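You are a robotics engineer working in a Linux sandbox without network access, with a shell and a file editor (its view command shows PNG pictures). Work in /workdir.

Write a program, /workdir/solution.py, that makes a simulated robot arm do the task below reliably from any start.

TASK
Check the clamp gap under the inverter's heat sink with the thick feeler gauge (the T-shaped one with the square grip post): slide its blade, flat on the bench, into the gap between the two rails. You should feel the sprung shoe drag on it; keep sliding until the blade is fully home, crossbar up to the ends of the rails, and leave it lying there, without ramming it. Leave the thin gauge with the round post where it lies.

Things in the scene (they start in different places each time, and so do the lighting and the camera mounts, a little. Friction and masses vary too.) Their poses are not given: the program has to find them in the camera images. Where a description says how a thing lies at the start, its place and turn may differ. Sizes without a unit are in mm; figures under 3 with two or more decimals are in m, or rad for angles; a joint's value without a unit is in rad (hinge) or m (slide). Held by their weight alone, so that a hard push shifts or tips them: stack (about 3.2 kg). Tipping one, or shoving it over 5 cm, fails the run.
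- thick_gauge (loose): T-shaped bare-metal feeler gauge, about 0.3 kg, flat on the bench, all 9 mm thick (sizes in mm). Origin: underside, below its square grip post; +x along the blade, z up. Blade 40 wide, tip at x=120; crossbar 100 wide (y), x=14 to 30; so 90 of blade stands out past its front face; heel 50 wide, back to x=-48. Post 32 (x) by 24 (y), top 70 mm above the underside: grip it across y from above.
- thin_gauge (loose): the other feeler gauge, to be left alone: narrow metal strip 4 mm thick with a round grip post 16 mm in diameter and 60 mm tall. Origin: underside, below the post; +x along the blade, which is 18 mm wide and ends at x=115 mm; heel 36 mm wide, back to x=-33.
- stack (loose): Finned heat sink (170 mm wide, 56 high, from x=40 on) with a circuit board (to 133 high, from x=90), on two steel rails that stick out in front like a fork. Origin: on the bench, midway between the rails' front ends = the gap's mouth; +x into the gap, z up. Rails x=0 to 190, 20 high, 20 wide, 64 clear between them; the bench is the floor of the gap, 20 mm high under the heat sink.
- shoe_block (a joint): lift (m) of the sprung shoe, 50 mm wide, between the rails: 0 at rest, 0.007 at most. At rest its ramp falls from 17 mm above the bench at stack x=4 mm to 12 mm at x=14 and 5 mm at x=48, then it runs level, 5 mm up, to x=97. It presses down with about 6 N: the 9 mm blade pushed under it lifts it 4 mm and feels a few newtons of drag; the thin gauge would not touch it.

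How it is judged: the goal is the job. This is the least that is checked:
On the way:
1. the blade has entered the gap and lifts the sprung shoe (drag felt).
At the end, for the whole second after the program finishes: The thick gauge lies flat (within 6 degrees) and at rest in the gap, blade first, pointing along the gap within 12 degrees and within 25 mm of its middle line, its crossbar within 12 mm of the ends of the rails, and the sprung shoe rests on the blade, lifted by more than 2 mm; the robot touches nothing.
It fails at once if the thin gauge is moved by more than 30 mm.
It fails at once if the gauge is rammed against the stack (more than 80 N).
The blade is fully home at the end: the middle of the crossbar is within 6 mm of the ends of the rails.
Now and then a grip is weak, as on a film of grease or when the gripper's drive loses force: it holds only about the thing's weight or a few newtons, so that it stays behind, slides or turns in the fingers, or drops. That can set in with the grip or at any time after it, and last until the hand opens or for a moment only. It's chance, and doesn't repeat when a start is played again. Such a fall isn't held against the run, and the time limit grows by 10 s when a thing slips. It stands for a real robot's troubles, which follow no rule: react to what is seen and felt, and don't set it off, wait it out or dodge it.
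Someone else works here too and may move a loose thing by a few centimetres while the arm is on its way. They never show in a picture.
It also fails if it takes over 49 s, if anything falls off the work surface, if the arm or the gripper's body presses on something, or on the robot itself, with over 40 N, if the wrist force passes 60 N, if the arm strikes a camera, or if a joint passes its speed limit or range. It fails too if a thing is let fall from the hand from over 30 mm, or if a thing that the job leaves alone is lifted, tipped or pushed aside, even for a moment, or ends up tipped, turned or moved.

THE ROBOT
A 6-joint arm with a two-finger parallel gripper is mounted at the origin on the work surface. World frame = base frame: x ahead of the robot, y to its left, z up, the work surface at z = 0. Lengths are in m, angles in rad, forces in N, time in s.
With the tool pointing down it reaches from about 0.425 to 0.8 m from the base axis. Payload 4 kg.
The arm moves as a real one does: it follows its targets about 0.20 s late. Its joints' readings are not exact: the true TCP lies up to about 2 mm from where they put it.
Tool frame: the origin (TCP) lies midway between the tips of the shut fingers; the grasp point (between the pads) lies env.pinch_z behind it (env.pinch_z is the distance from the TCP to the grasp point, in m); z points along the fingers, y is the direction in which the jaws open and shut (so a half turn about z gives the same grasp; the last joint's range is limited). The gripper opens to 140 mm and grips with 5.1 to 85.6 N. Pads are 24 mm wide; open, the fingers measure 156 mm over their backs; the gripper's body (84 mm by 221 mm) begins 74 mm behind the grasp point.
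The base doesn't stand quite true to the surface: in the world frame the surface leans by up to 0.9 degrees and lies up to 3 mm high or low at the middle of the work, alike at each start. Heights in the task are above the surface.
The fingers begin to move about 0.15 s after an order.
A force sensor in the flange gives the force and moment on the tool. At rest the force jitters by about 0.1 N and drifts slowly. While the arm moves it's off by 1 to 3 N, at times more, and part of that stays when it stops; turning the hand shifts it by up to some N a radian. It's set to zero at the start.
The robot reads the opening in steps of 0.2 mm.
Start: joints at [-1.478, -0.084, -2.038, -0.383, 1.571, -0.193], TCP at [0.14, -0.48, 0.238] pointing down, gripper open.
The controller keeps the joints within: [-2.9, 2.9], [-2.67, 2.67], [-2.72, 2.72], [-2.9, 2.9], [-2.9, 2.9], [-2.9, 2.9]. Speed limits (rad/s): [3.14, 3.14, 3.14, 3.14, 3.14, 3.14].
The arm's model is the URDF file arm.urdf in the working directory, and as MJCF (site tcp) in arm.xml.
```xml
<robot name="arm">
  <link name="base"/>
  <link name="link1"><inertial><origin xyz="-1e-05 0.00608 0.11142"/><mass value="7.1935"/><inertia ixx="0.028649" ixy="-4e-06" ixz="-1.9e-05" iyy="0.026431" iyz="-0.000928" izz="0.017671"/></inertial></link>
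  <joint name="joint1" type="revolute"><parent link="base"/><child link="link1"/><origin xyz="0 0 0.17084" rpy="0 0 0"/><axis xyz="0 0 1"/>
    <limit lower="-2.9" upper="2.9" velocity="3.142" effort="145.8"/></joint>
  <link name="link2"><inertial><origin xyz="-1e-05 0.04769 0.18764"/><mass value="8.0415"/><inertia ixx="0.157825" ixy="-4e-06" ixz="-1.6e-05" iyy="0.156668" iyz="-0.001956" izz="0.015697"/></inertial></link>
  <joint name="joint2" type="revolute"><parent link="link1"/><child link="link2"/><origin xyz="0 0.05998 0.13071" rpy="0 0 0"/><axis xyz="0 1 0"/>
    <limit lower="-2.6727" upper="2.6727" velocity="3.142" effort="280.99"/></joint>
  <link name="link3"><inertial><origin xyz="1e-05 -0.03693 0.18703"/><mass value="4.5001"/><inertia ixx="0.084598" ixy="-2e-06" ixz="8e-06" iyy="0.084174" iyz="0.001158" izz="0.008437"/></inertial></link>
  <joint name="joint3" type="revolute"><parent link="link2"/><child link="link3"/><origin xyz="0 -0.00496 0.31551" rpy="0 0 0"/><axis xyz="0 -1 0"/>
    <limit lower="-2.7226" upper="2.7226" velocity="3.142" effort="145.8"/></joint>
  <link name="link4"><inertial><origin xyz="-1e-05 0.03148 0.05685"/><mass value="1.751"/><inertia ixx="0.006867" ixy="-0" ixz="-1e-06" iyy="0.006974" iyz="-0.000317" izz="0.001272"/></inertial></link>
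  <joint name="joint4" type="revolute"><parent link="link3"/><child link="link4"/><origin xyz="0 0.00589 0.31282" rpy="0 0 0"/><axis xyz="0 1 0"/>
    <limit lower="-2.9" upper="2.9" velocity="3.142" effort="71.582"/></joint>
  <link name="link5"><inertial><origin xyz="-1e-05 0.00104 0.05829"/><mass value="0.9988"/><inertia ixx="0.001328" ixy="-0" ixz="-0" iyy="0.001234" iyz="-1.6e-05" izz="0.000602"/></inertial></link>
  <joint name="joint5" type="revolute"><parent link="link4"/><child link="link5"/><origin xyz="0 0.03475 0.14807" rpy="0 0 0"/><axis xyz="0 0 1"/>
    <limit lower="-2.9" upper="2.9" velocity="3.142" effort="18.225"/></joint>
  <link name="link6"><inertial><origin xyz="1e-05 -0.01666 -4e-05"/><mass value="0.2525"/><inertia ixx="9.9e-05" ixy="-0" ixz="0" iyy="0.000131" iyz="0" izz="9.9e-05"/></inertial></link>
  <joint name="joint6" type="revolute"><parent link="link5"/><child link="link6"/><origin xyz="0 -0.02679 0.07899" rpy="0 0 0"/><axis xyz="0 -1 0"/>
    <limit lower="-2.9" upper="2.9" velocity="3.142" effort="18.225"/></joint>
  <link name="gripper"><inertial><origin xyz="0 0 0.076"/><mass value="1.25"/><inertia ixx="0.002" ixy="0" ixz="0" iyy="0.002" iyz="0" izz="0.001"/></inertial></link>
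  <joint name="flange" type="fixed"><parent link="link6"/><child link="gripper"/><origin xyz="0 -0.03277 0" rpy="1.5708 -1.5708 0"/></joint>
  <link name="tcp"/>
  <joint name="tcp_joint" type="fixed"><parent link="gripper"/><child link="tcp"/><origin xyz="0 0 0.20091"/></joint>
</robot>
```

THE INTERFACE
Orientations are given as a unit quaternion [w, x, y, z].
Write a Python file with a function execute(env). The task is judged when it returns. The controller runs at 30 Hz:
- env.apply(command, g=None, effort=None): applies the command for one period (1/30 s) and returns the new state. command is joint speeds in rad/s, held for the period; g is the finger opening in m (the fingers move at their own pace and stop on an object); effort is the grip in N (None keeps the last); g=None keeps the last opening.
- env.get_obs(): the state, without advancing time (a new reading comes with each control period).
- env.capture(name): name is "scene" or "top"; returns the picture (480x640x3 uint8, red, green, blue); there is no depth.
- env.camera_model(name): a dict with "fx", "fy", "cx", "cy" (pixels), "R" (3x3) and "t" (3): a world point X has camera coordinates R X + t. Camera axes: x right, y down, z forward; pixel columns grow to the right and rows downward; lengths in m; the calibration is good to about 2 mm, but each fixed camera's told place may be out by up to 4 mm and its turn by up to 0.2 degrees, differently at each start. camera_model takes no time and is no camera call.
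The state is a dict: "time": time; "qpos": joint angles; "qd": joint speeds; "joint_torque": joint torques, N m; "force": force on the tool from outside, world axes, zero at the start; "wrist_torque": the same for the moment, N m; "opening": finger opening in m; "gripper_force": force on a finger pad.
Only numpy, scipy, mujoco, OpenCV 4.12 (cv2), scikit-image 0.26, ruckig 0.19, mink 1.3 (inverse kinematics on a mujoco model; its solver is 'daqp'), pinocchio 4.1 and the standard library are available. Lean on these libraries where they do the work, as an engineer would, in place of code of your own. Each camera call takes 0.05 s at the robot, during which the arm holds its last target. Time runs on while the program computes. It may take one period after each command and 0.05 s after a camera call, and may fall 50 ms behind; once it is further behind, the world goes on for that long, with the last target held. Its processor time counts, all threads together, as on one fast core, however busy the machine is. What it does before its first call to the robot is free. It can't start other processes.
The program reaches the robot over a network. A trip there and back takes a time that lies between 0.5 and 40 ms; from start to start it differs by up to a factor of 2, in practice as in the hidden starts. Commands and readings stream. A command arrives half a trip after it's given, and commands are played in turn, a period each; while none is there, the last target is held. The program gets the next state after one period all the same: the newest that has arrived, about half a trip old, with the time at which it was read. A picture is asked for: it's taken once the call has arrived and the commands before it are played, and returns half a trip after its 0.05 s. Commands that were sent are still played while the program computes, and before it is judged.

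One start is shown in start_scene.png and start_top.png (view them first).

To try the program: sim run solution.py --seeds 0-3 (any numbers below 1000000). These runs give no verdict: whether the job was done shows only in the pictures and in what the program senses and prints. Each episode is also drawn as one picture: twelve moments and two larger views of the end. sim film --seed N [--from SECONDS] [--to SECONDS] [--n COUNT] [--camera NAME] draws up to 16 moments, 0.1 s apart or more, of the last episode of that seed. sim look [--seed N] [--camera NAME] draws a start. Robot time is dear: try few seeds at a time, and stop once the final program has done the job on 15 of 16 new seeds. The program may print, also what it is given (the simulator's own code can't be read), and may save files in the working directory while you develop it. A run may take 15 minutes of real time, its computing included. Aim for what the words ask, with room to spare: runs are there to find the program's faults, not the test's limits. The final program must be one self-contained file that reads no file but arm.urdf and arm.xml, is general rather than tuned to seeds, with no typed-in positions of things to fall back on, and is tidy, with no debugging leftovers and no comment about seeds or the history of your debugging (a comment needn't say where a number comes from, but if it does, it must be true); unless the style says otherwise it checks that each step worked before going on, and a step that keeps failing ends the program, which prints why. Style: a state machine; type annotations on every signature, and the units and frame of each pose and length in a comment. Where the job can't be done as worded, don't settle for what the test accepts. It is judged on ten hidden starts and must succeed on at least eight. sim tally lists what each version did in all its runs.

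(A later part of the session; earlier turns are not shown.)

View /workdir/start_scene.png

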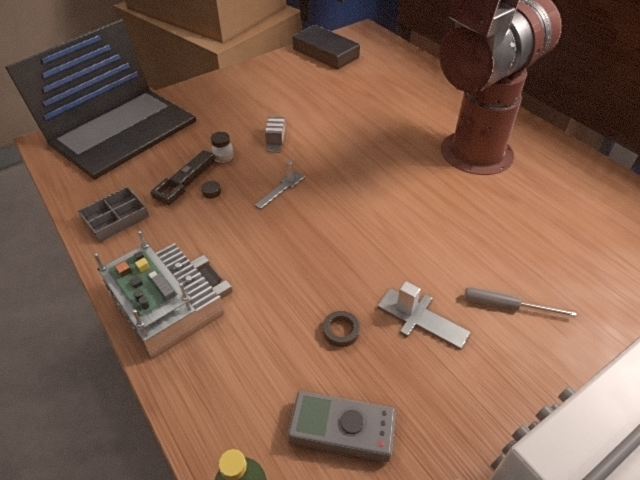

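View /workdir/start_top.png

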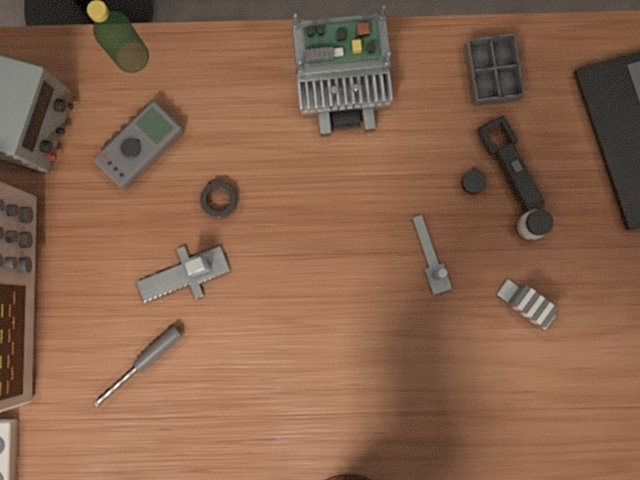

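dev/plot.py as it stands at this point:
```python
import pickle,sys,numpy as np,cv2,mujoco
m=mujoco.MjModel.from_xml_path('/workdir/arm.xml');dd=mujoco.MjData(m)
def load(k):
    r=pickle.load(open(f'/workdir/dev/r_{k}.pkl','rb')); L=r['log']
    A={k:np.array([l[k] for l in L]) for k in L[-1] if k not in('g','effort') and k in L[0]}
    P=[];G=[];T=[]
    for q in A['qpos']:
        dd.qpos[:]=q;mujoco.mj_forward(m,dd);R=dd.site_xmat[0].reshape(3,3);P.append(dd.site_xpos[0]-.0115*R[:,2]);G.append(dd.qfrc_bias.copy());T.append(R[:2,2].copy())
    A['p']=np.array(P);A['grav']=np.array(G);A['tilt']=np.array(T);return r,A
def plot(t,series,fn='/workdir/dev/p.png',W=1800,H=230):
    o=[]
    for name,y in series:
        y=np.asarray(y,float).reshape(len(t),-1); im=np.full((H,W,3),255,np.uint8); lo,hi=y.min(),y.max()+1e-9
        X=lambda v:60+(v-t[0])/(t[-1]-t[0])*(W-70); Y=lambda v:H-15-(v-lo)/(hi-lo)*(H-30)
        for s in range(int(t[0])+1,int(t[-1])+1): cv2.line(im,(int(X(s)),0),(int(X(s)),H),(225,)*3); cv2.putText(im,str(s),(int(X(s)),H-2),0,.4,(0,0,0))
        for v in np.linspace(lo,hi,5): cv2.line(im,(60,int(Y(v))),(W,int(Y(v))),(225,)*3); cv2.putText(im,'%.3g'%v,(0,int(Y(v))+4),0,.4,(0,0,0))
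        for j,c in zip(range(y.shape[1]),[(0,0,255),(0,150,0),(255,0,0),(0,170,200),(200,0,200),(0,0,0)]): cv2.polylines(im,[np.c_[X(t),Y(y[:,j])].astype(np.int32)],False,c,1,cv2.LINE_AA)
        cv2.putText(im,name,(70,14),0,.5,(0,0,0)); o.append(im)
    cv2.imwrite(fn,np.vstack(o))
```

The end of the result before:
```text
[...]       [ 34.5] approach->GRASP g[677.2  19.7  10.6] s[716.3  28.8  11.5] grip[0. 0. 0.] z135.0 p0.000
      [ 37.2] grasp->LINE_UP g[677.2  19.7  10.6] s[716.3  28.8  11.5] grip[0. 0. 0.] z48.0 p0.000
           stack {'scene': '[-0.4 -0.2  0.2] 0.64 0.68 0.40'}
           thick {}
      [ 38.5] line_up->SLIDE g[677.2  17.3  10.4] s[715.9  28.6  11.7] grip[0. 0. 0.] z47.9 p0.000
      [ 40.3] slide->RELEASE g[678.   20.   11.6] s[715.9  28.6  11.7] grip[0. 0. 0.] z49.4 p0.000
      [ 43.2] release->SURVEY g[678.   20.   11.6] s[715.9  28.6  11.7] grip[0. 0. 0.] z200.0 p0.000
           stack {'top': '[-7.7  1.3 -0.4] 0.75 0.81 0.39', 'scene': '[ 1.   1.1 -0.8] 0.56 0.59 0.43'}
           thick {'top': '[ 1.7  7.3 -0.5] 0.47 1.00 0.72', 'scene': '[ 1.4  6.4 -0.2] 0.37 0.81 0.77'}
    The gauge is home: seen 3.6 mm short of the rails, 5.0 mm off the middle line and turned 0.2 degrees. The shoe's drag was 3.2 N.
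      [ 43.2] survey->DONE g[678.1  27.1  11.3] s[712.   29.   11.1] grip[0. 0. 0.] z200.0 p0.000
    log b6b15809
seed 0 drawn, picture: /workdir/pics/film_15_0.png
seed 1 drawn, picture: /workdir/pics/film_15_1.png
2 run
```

```bash
cd /workdir; cat > dev/a2.py <<'E'
from plot import *
o=[]
for spec in sys.argv[1:]:
    k,a,b=spec.split(':'); r,A=load(k);t=A['time'];s=(t>float(a))&(t<float(b)); p=A['p'][s]
    plot(t[s],[(k+' xy mm',(p[:,:2]-p[0,:2])*1e3),('z meas,cmd',np.c_[p[:,2],A['x'][s,2]]*1e3),('F',A['force'][s]),('M',A['wrist_torque'][s]),('open,gf',np.c_[A['opening'][s]*1e3,A['gripper_force'][s]])],H=170); o.append(cv2.imread('/workdir/dev/p.png'))
cv2.imwrite('/workdir/dev/p.png',np.vstack(o))
E
python dev/a2.py 84de8d53:8:30 b6b15809:8:30; sim film --seed 0 --from 12 --to 19 --n 8
```

View /workdir/dev/p.png

```text
picture: /workdir/pics/part_0_0.png
```

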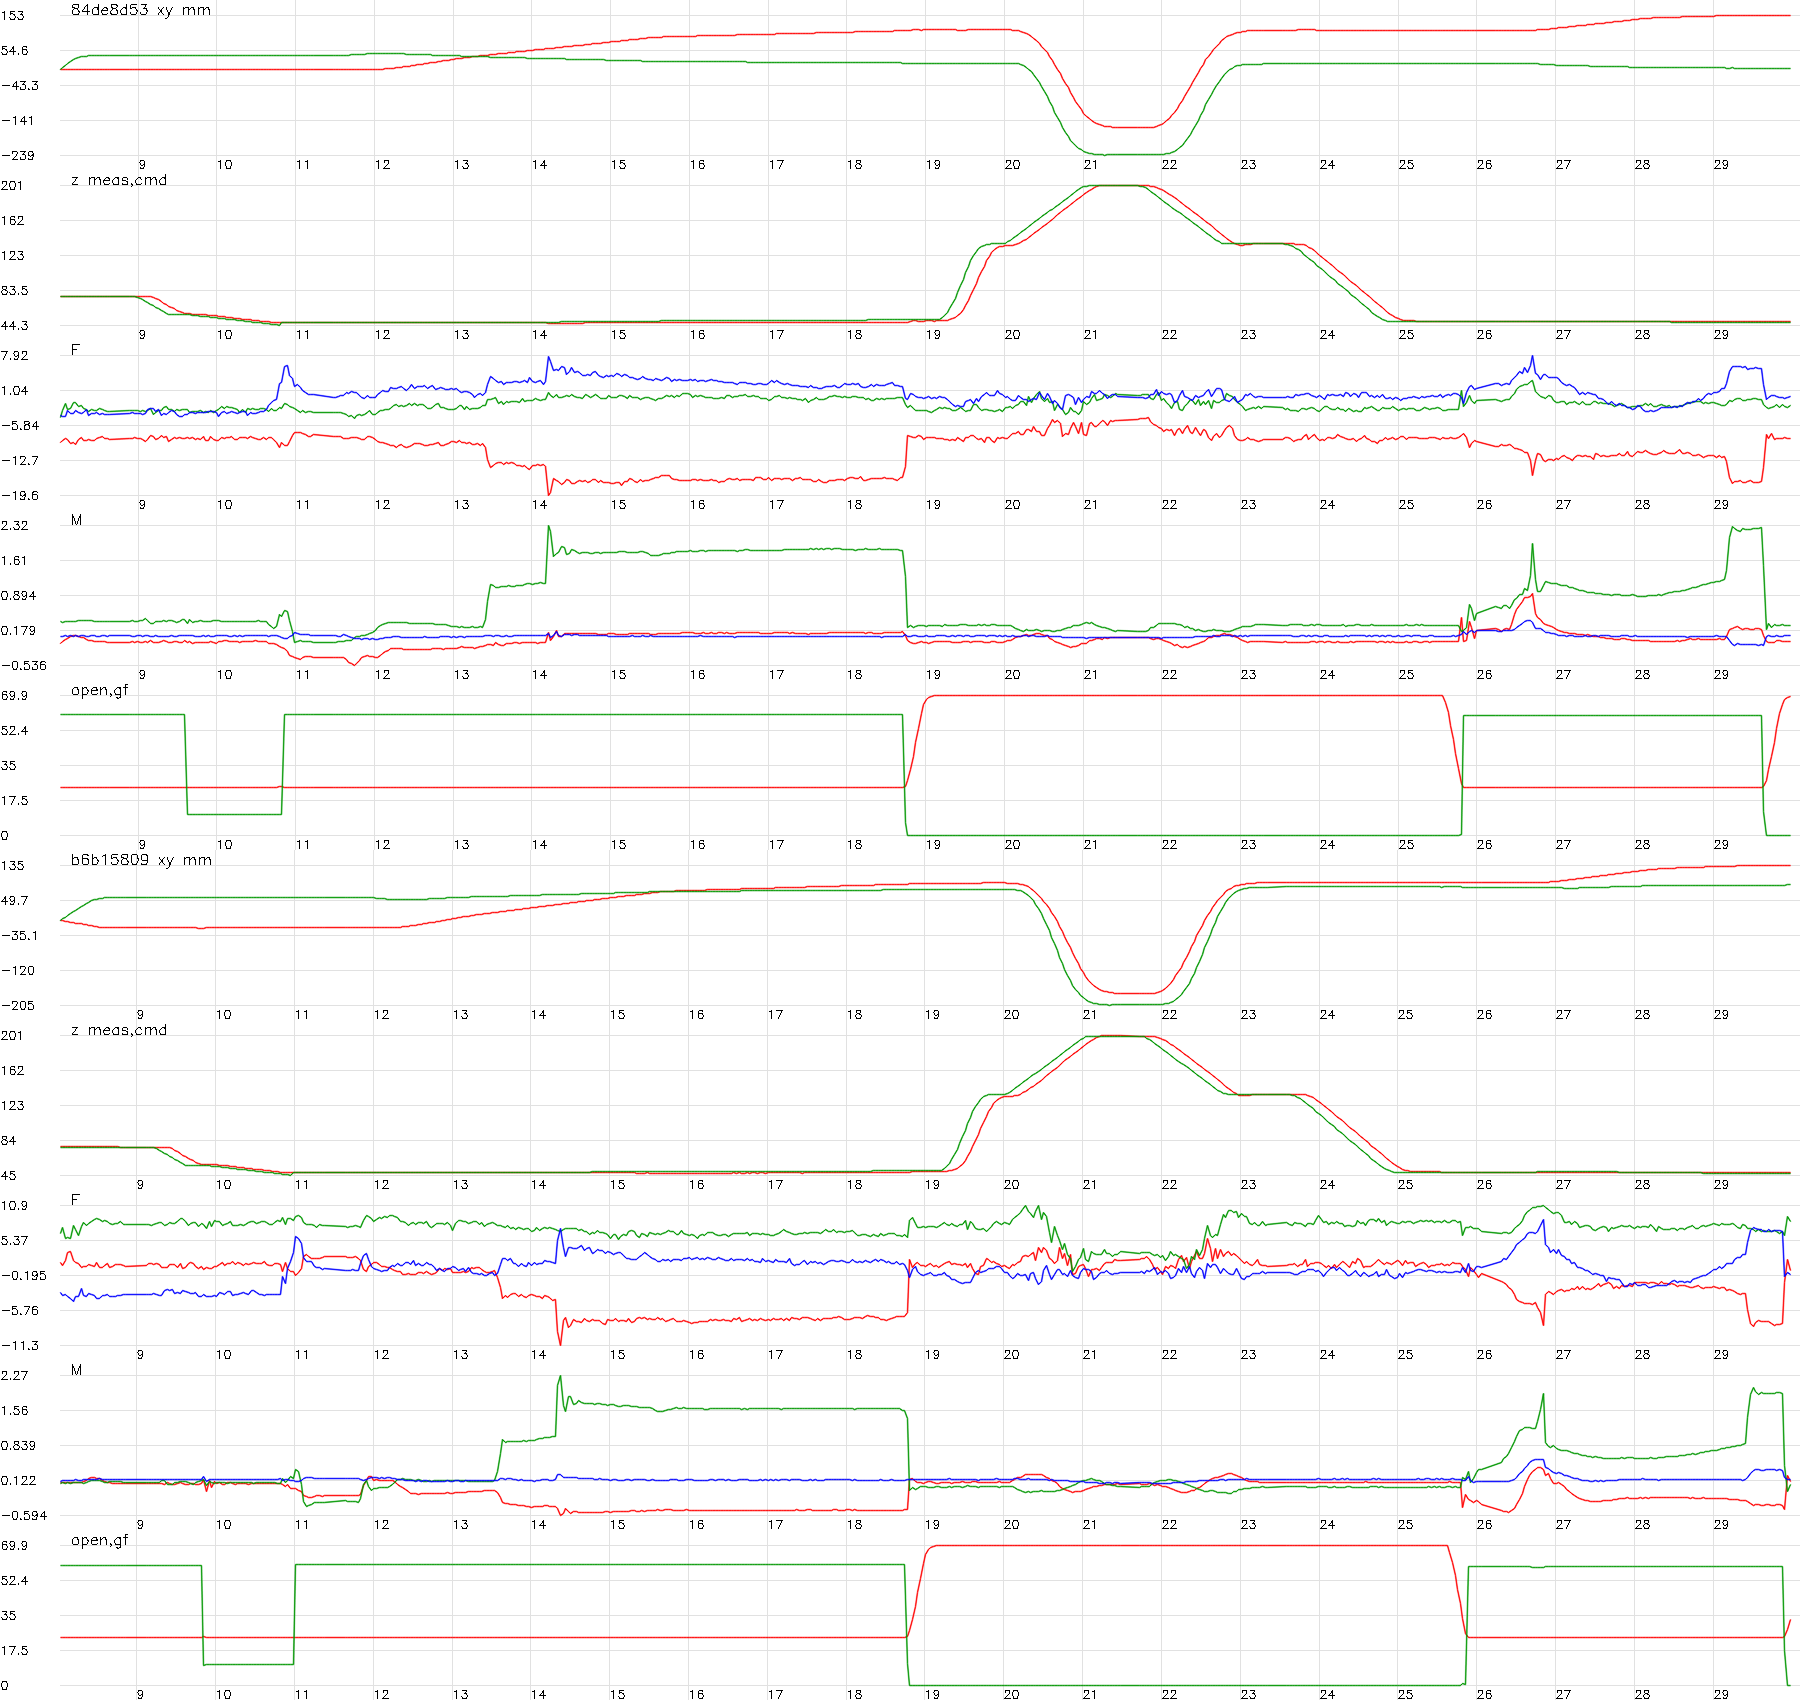

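```bash
cd /workdir; cat > dev/exp2.py <<'E'

def _slide(self):
    arm=self.arm
    for v,load,yaw in TRIALS:
        global BENCH_LOAD; BENCH_LOAD=load
        self.look()
        g=compose(compose(self.stack,(0.012,0,yaw)),(-TIP_X,0,0))
        for hand in plan(arm.hand,hand_at(compose(g,self.grip),arm.hand[2]),0.3):
            arm.step(np.array([*hand[:2], arm.hand[2] + self.bench_following(), hand[3]]))
        for _ in range(8): arm.step(arm.hand+[0,0,self.bench_following(),0])
        s0=self.stack.copy(); inward=turn(self.stack[2])[:,0]; sp=0; rec=[]; n=0
        while n<9:
            aim=self.tip(self.held(arm.hand))[0]
            w=v if aim<0.058 else 0
            sp+=np.clip(w-sp,-.03,.02); n+=sp==0
            arm.step(arm.hand+[*(sp*PERIOD*inward[:2]),self.bench_following(),0])
            self.gauge=self.held(arm.measured()); rec.append((self.tip(self.gauge)[0]*1e3,(self.idle-arm.state['force'])@inward))
        print('TRIAL',v,load,yaw,' '.join('%.0f:%.1f'%r for r in rec if r[0]>38))
        for hand in plan(arm.hand,hand_at(compose(self.lined_up(-.0),self.grip),arm.hand[2]),0.4):
            arm.step(np.array([*hand[:2], arm.hand[2] + self.bench_following(), hand[3]]))
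        arm.wait(.2); self.gauge=self.held(arm.measured()); self.look(); print('   moved',np.round(relative(s0,self.stack)*1e3,1))
    return State.DONE
Job.slide=_slide
TRIALS=[(.09,4.5,0),(.06,4.5,0),(.04,4.5,0),(.04,4.5,.06),(.04,4.5,-.06),(.025,9,0),(.06,4.5,0)]
E
(cat solution.py dev/log.py dev/exp2.py) > dev/run.py; sim run dev/run.py --seeds 0-1
```

```text
seed 0: ran (39.58 s, 2.53 s of it while the program computed)
  peaks (forces smoothed over 0.04 s; joint_speed as a share of its limit): {'wrist_N': 16.72, 'joint_speed': 0.48}
  printed:
    TRIAL 0.09 4.5 0 40:5.7 43:6.6 46:6.5 48:6.3 52:1.7 54:3.2 57:3.3 58:3.2 60:3.1 61:3.7 61:3.3 62:3.4 62:3.9
       moved [ 1.3 -1.6 12.2]
    TRIAL 0.06 4.5 0 40:5.8 42:6.0 44:5.2 46:6.0 47:15.0 49:9.9 51:7.7 53:6.3 54:7.4 55:8.8 56:9.0 56:8.6 57:8.9 57:9.8
       moved [11.5 -1.   2.7]
    TRIAL 0.04 4.5 0 38:5.4 39:5.3 41:5.4 42:5.2 43:5.1 45:5.4 46:10.6 47:12.9 48:9.3 50:9.5 51:8.6 52:9.0 53:9.8 55:8.4 56:6.9 57:8.2 57:8.6 58:8.2 58:8.2 58:8.7 58:9.0
       moved [12.5 -1.3  4. ]
    TRIAL 0.04 4.5 0.06 39:6.6 41:6.2 42:6.1 43:6.2 44:7.1 46:7.8 47:6.3 48:5.1 50:4.9 51:4.5 52:4.0 54:4.3 55:3.7 56:3.5 57:3.5 57:3.5 58:3.4 58:3.8 58:3.7 59:3.6
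       moved [ 0.1 -0.5  4.6]
    TRIAL 0.04 4.5 -0.06 39:6.0 40:5.6 41:5.2 43:6.5 44:6.2 45:7.8 47:4.3 48:3.6 49:3.6 51:3.6 52:3.1 53:3.6 55:3.0 56:3.7 57:3.6 57:3.5 58:3.4 58:3.7 58:3.5 58:3.3
       moved [ -0.1   1.7 -10.1]
    TRIAL 0.025 9 0 39:6.8 39:6.3 40:6.5 41:6.5 42:6.1 43:6.3 43:6.3 44:6.5 45:6.4 46:9.9 46:12.6 47:10.1 48:10.0 49:9.9 50:9.9 50:10.6 51:10.2 52:9.7 53:10.1 54:9.6 54:9.2 55:8.8 56:8.5 56:8.4 56:9.0 57:9.2 57:9.1 57:9.3
       moved [11.1  1.1 -3.3]
    TRIAL 0.06 4.5 0 40:4.6 42:4.8 44:5.5 46:5.7 47:15.7 49:9.8 51:7.7 53:7.9 55:7.0 56:7.3 57:7.4 58:7.8 59:7.5 59:8.1 59:8.5
       moved [13.6 -1.3  0.4]
    log 84de8d53
seed 1: ran (39.99 s, 2.81 s of it while the program computed)
  peaks (forces smoothed over 0.04 s; joint_speed as a share of its limit): {'wrist_N': 17.79, 'joint_speed': 0.49}
  printed:
    TRIAL 0.09 4.5 0 40:5.3 42:17.3 45:4.1 49:1.1 51:5.1 54:2.4 56:3.3 58:2.6 59:3.1 60:3.3 61:3.4 62:3.3 62:3.4
       moved [-4.   0.4 -1.2]
    TRIAL 0.06 4.5 0 39:6.5 41:6.3 43:5.9 45:6.4 46:17.0 48:13.1 51:6.9 52:8.1 54:8.7 55:8.0 56:8.2 57:8.9 58:8.9 58:8.9 58:9.3
       moved [11.4  0.2 -6.6]
    TRIAL 0.04 4.5 0 39:5.5 41:5.7 42:5.3 43:5.3 45:5.2 46:5.7 47:9.5 48:13.4 49:9.2 51:6.9 52:9.4 53:10.2 55:7.6 56:7.3 57:8.1 57:8.3 58:8.5 58:8.7 58:9.0 58:9.2
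       moved [11.4 -0.1 -5.4]
    TRIAL 0.04 4.5 0.06 39:5.8 40:5.6 41:5.7 43:5.9 44:5.7 45:5.9 47:6.6 48:4.6 49:3.3 51:3.6 52:3.5 53:3.7 55:3.2 56:3.3 57:2.9 57:3.0 58:3.5 58:3.5 58:3.8 58:3.4
       moved [ 0.  -0.1  0.8]
    TRIAL 0.04 4.5 -0.06 39:5.9 40:6.0 41:5.1 42:5.6 44:6.0 45:5.7 46:6.4 47:5.3 49:3.2 50:4.1 52:3.3 53:3.5 54:3.0 55:2.9 56:3.6 57:3.7 57:3.6 58:3.3 58:3.5 58:3.6
       moved [ 0.1  0.2 -1.9]
    TRIAL 0.025 9 0 38:6.8 39:6.3 40:6.4 41:6.9 42:7.4 42:7.2 43:7.3 44:7.1 45:7.1 46:6.9 47:6.9 47:13.4 48:12.3 49:8.8 49:10.2 50:11.3 51:10.4 52:10.1 53:10.5 53:10.5 54:10.4 55:9.7 56:9.7 56:9.5 56:9.4 57:9.4 57:9.7 57:9.8
       moved [11.4  0.1 -4.1]
    TRIAL 0.06 4.5 0 39:5.6 41:4.9 43:5.6 45:5.6 47:10.5 50:1.9 51:3.2 53:3.6 54:2.4 55:2.5 56:3.7 57:3.4 57:2.9 57:3.2
       moved [-0.4 -0.  -0.4]
    log b6b15809
seed 0 drawn, picture: /workdir/pics/film_17_0.png
seed 1 drawn, picture: /workdir/pics/film_17_1.png
2 run
```

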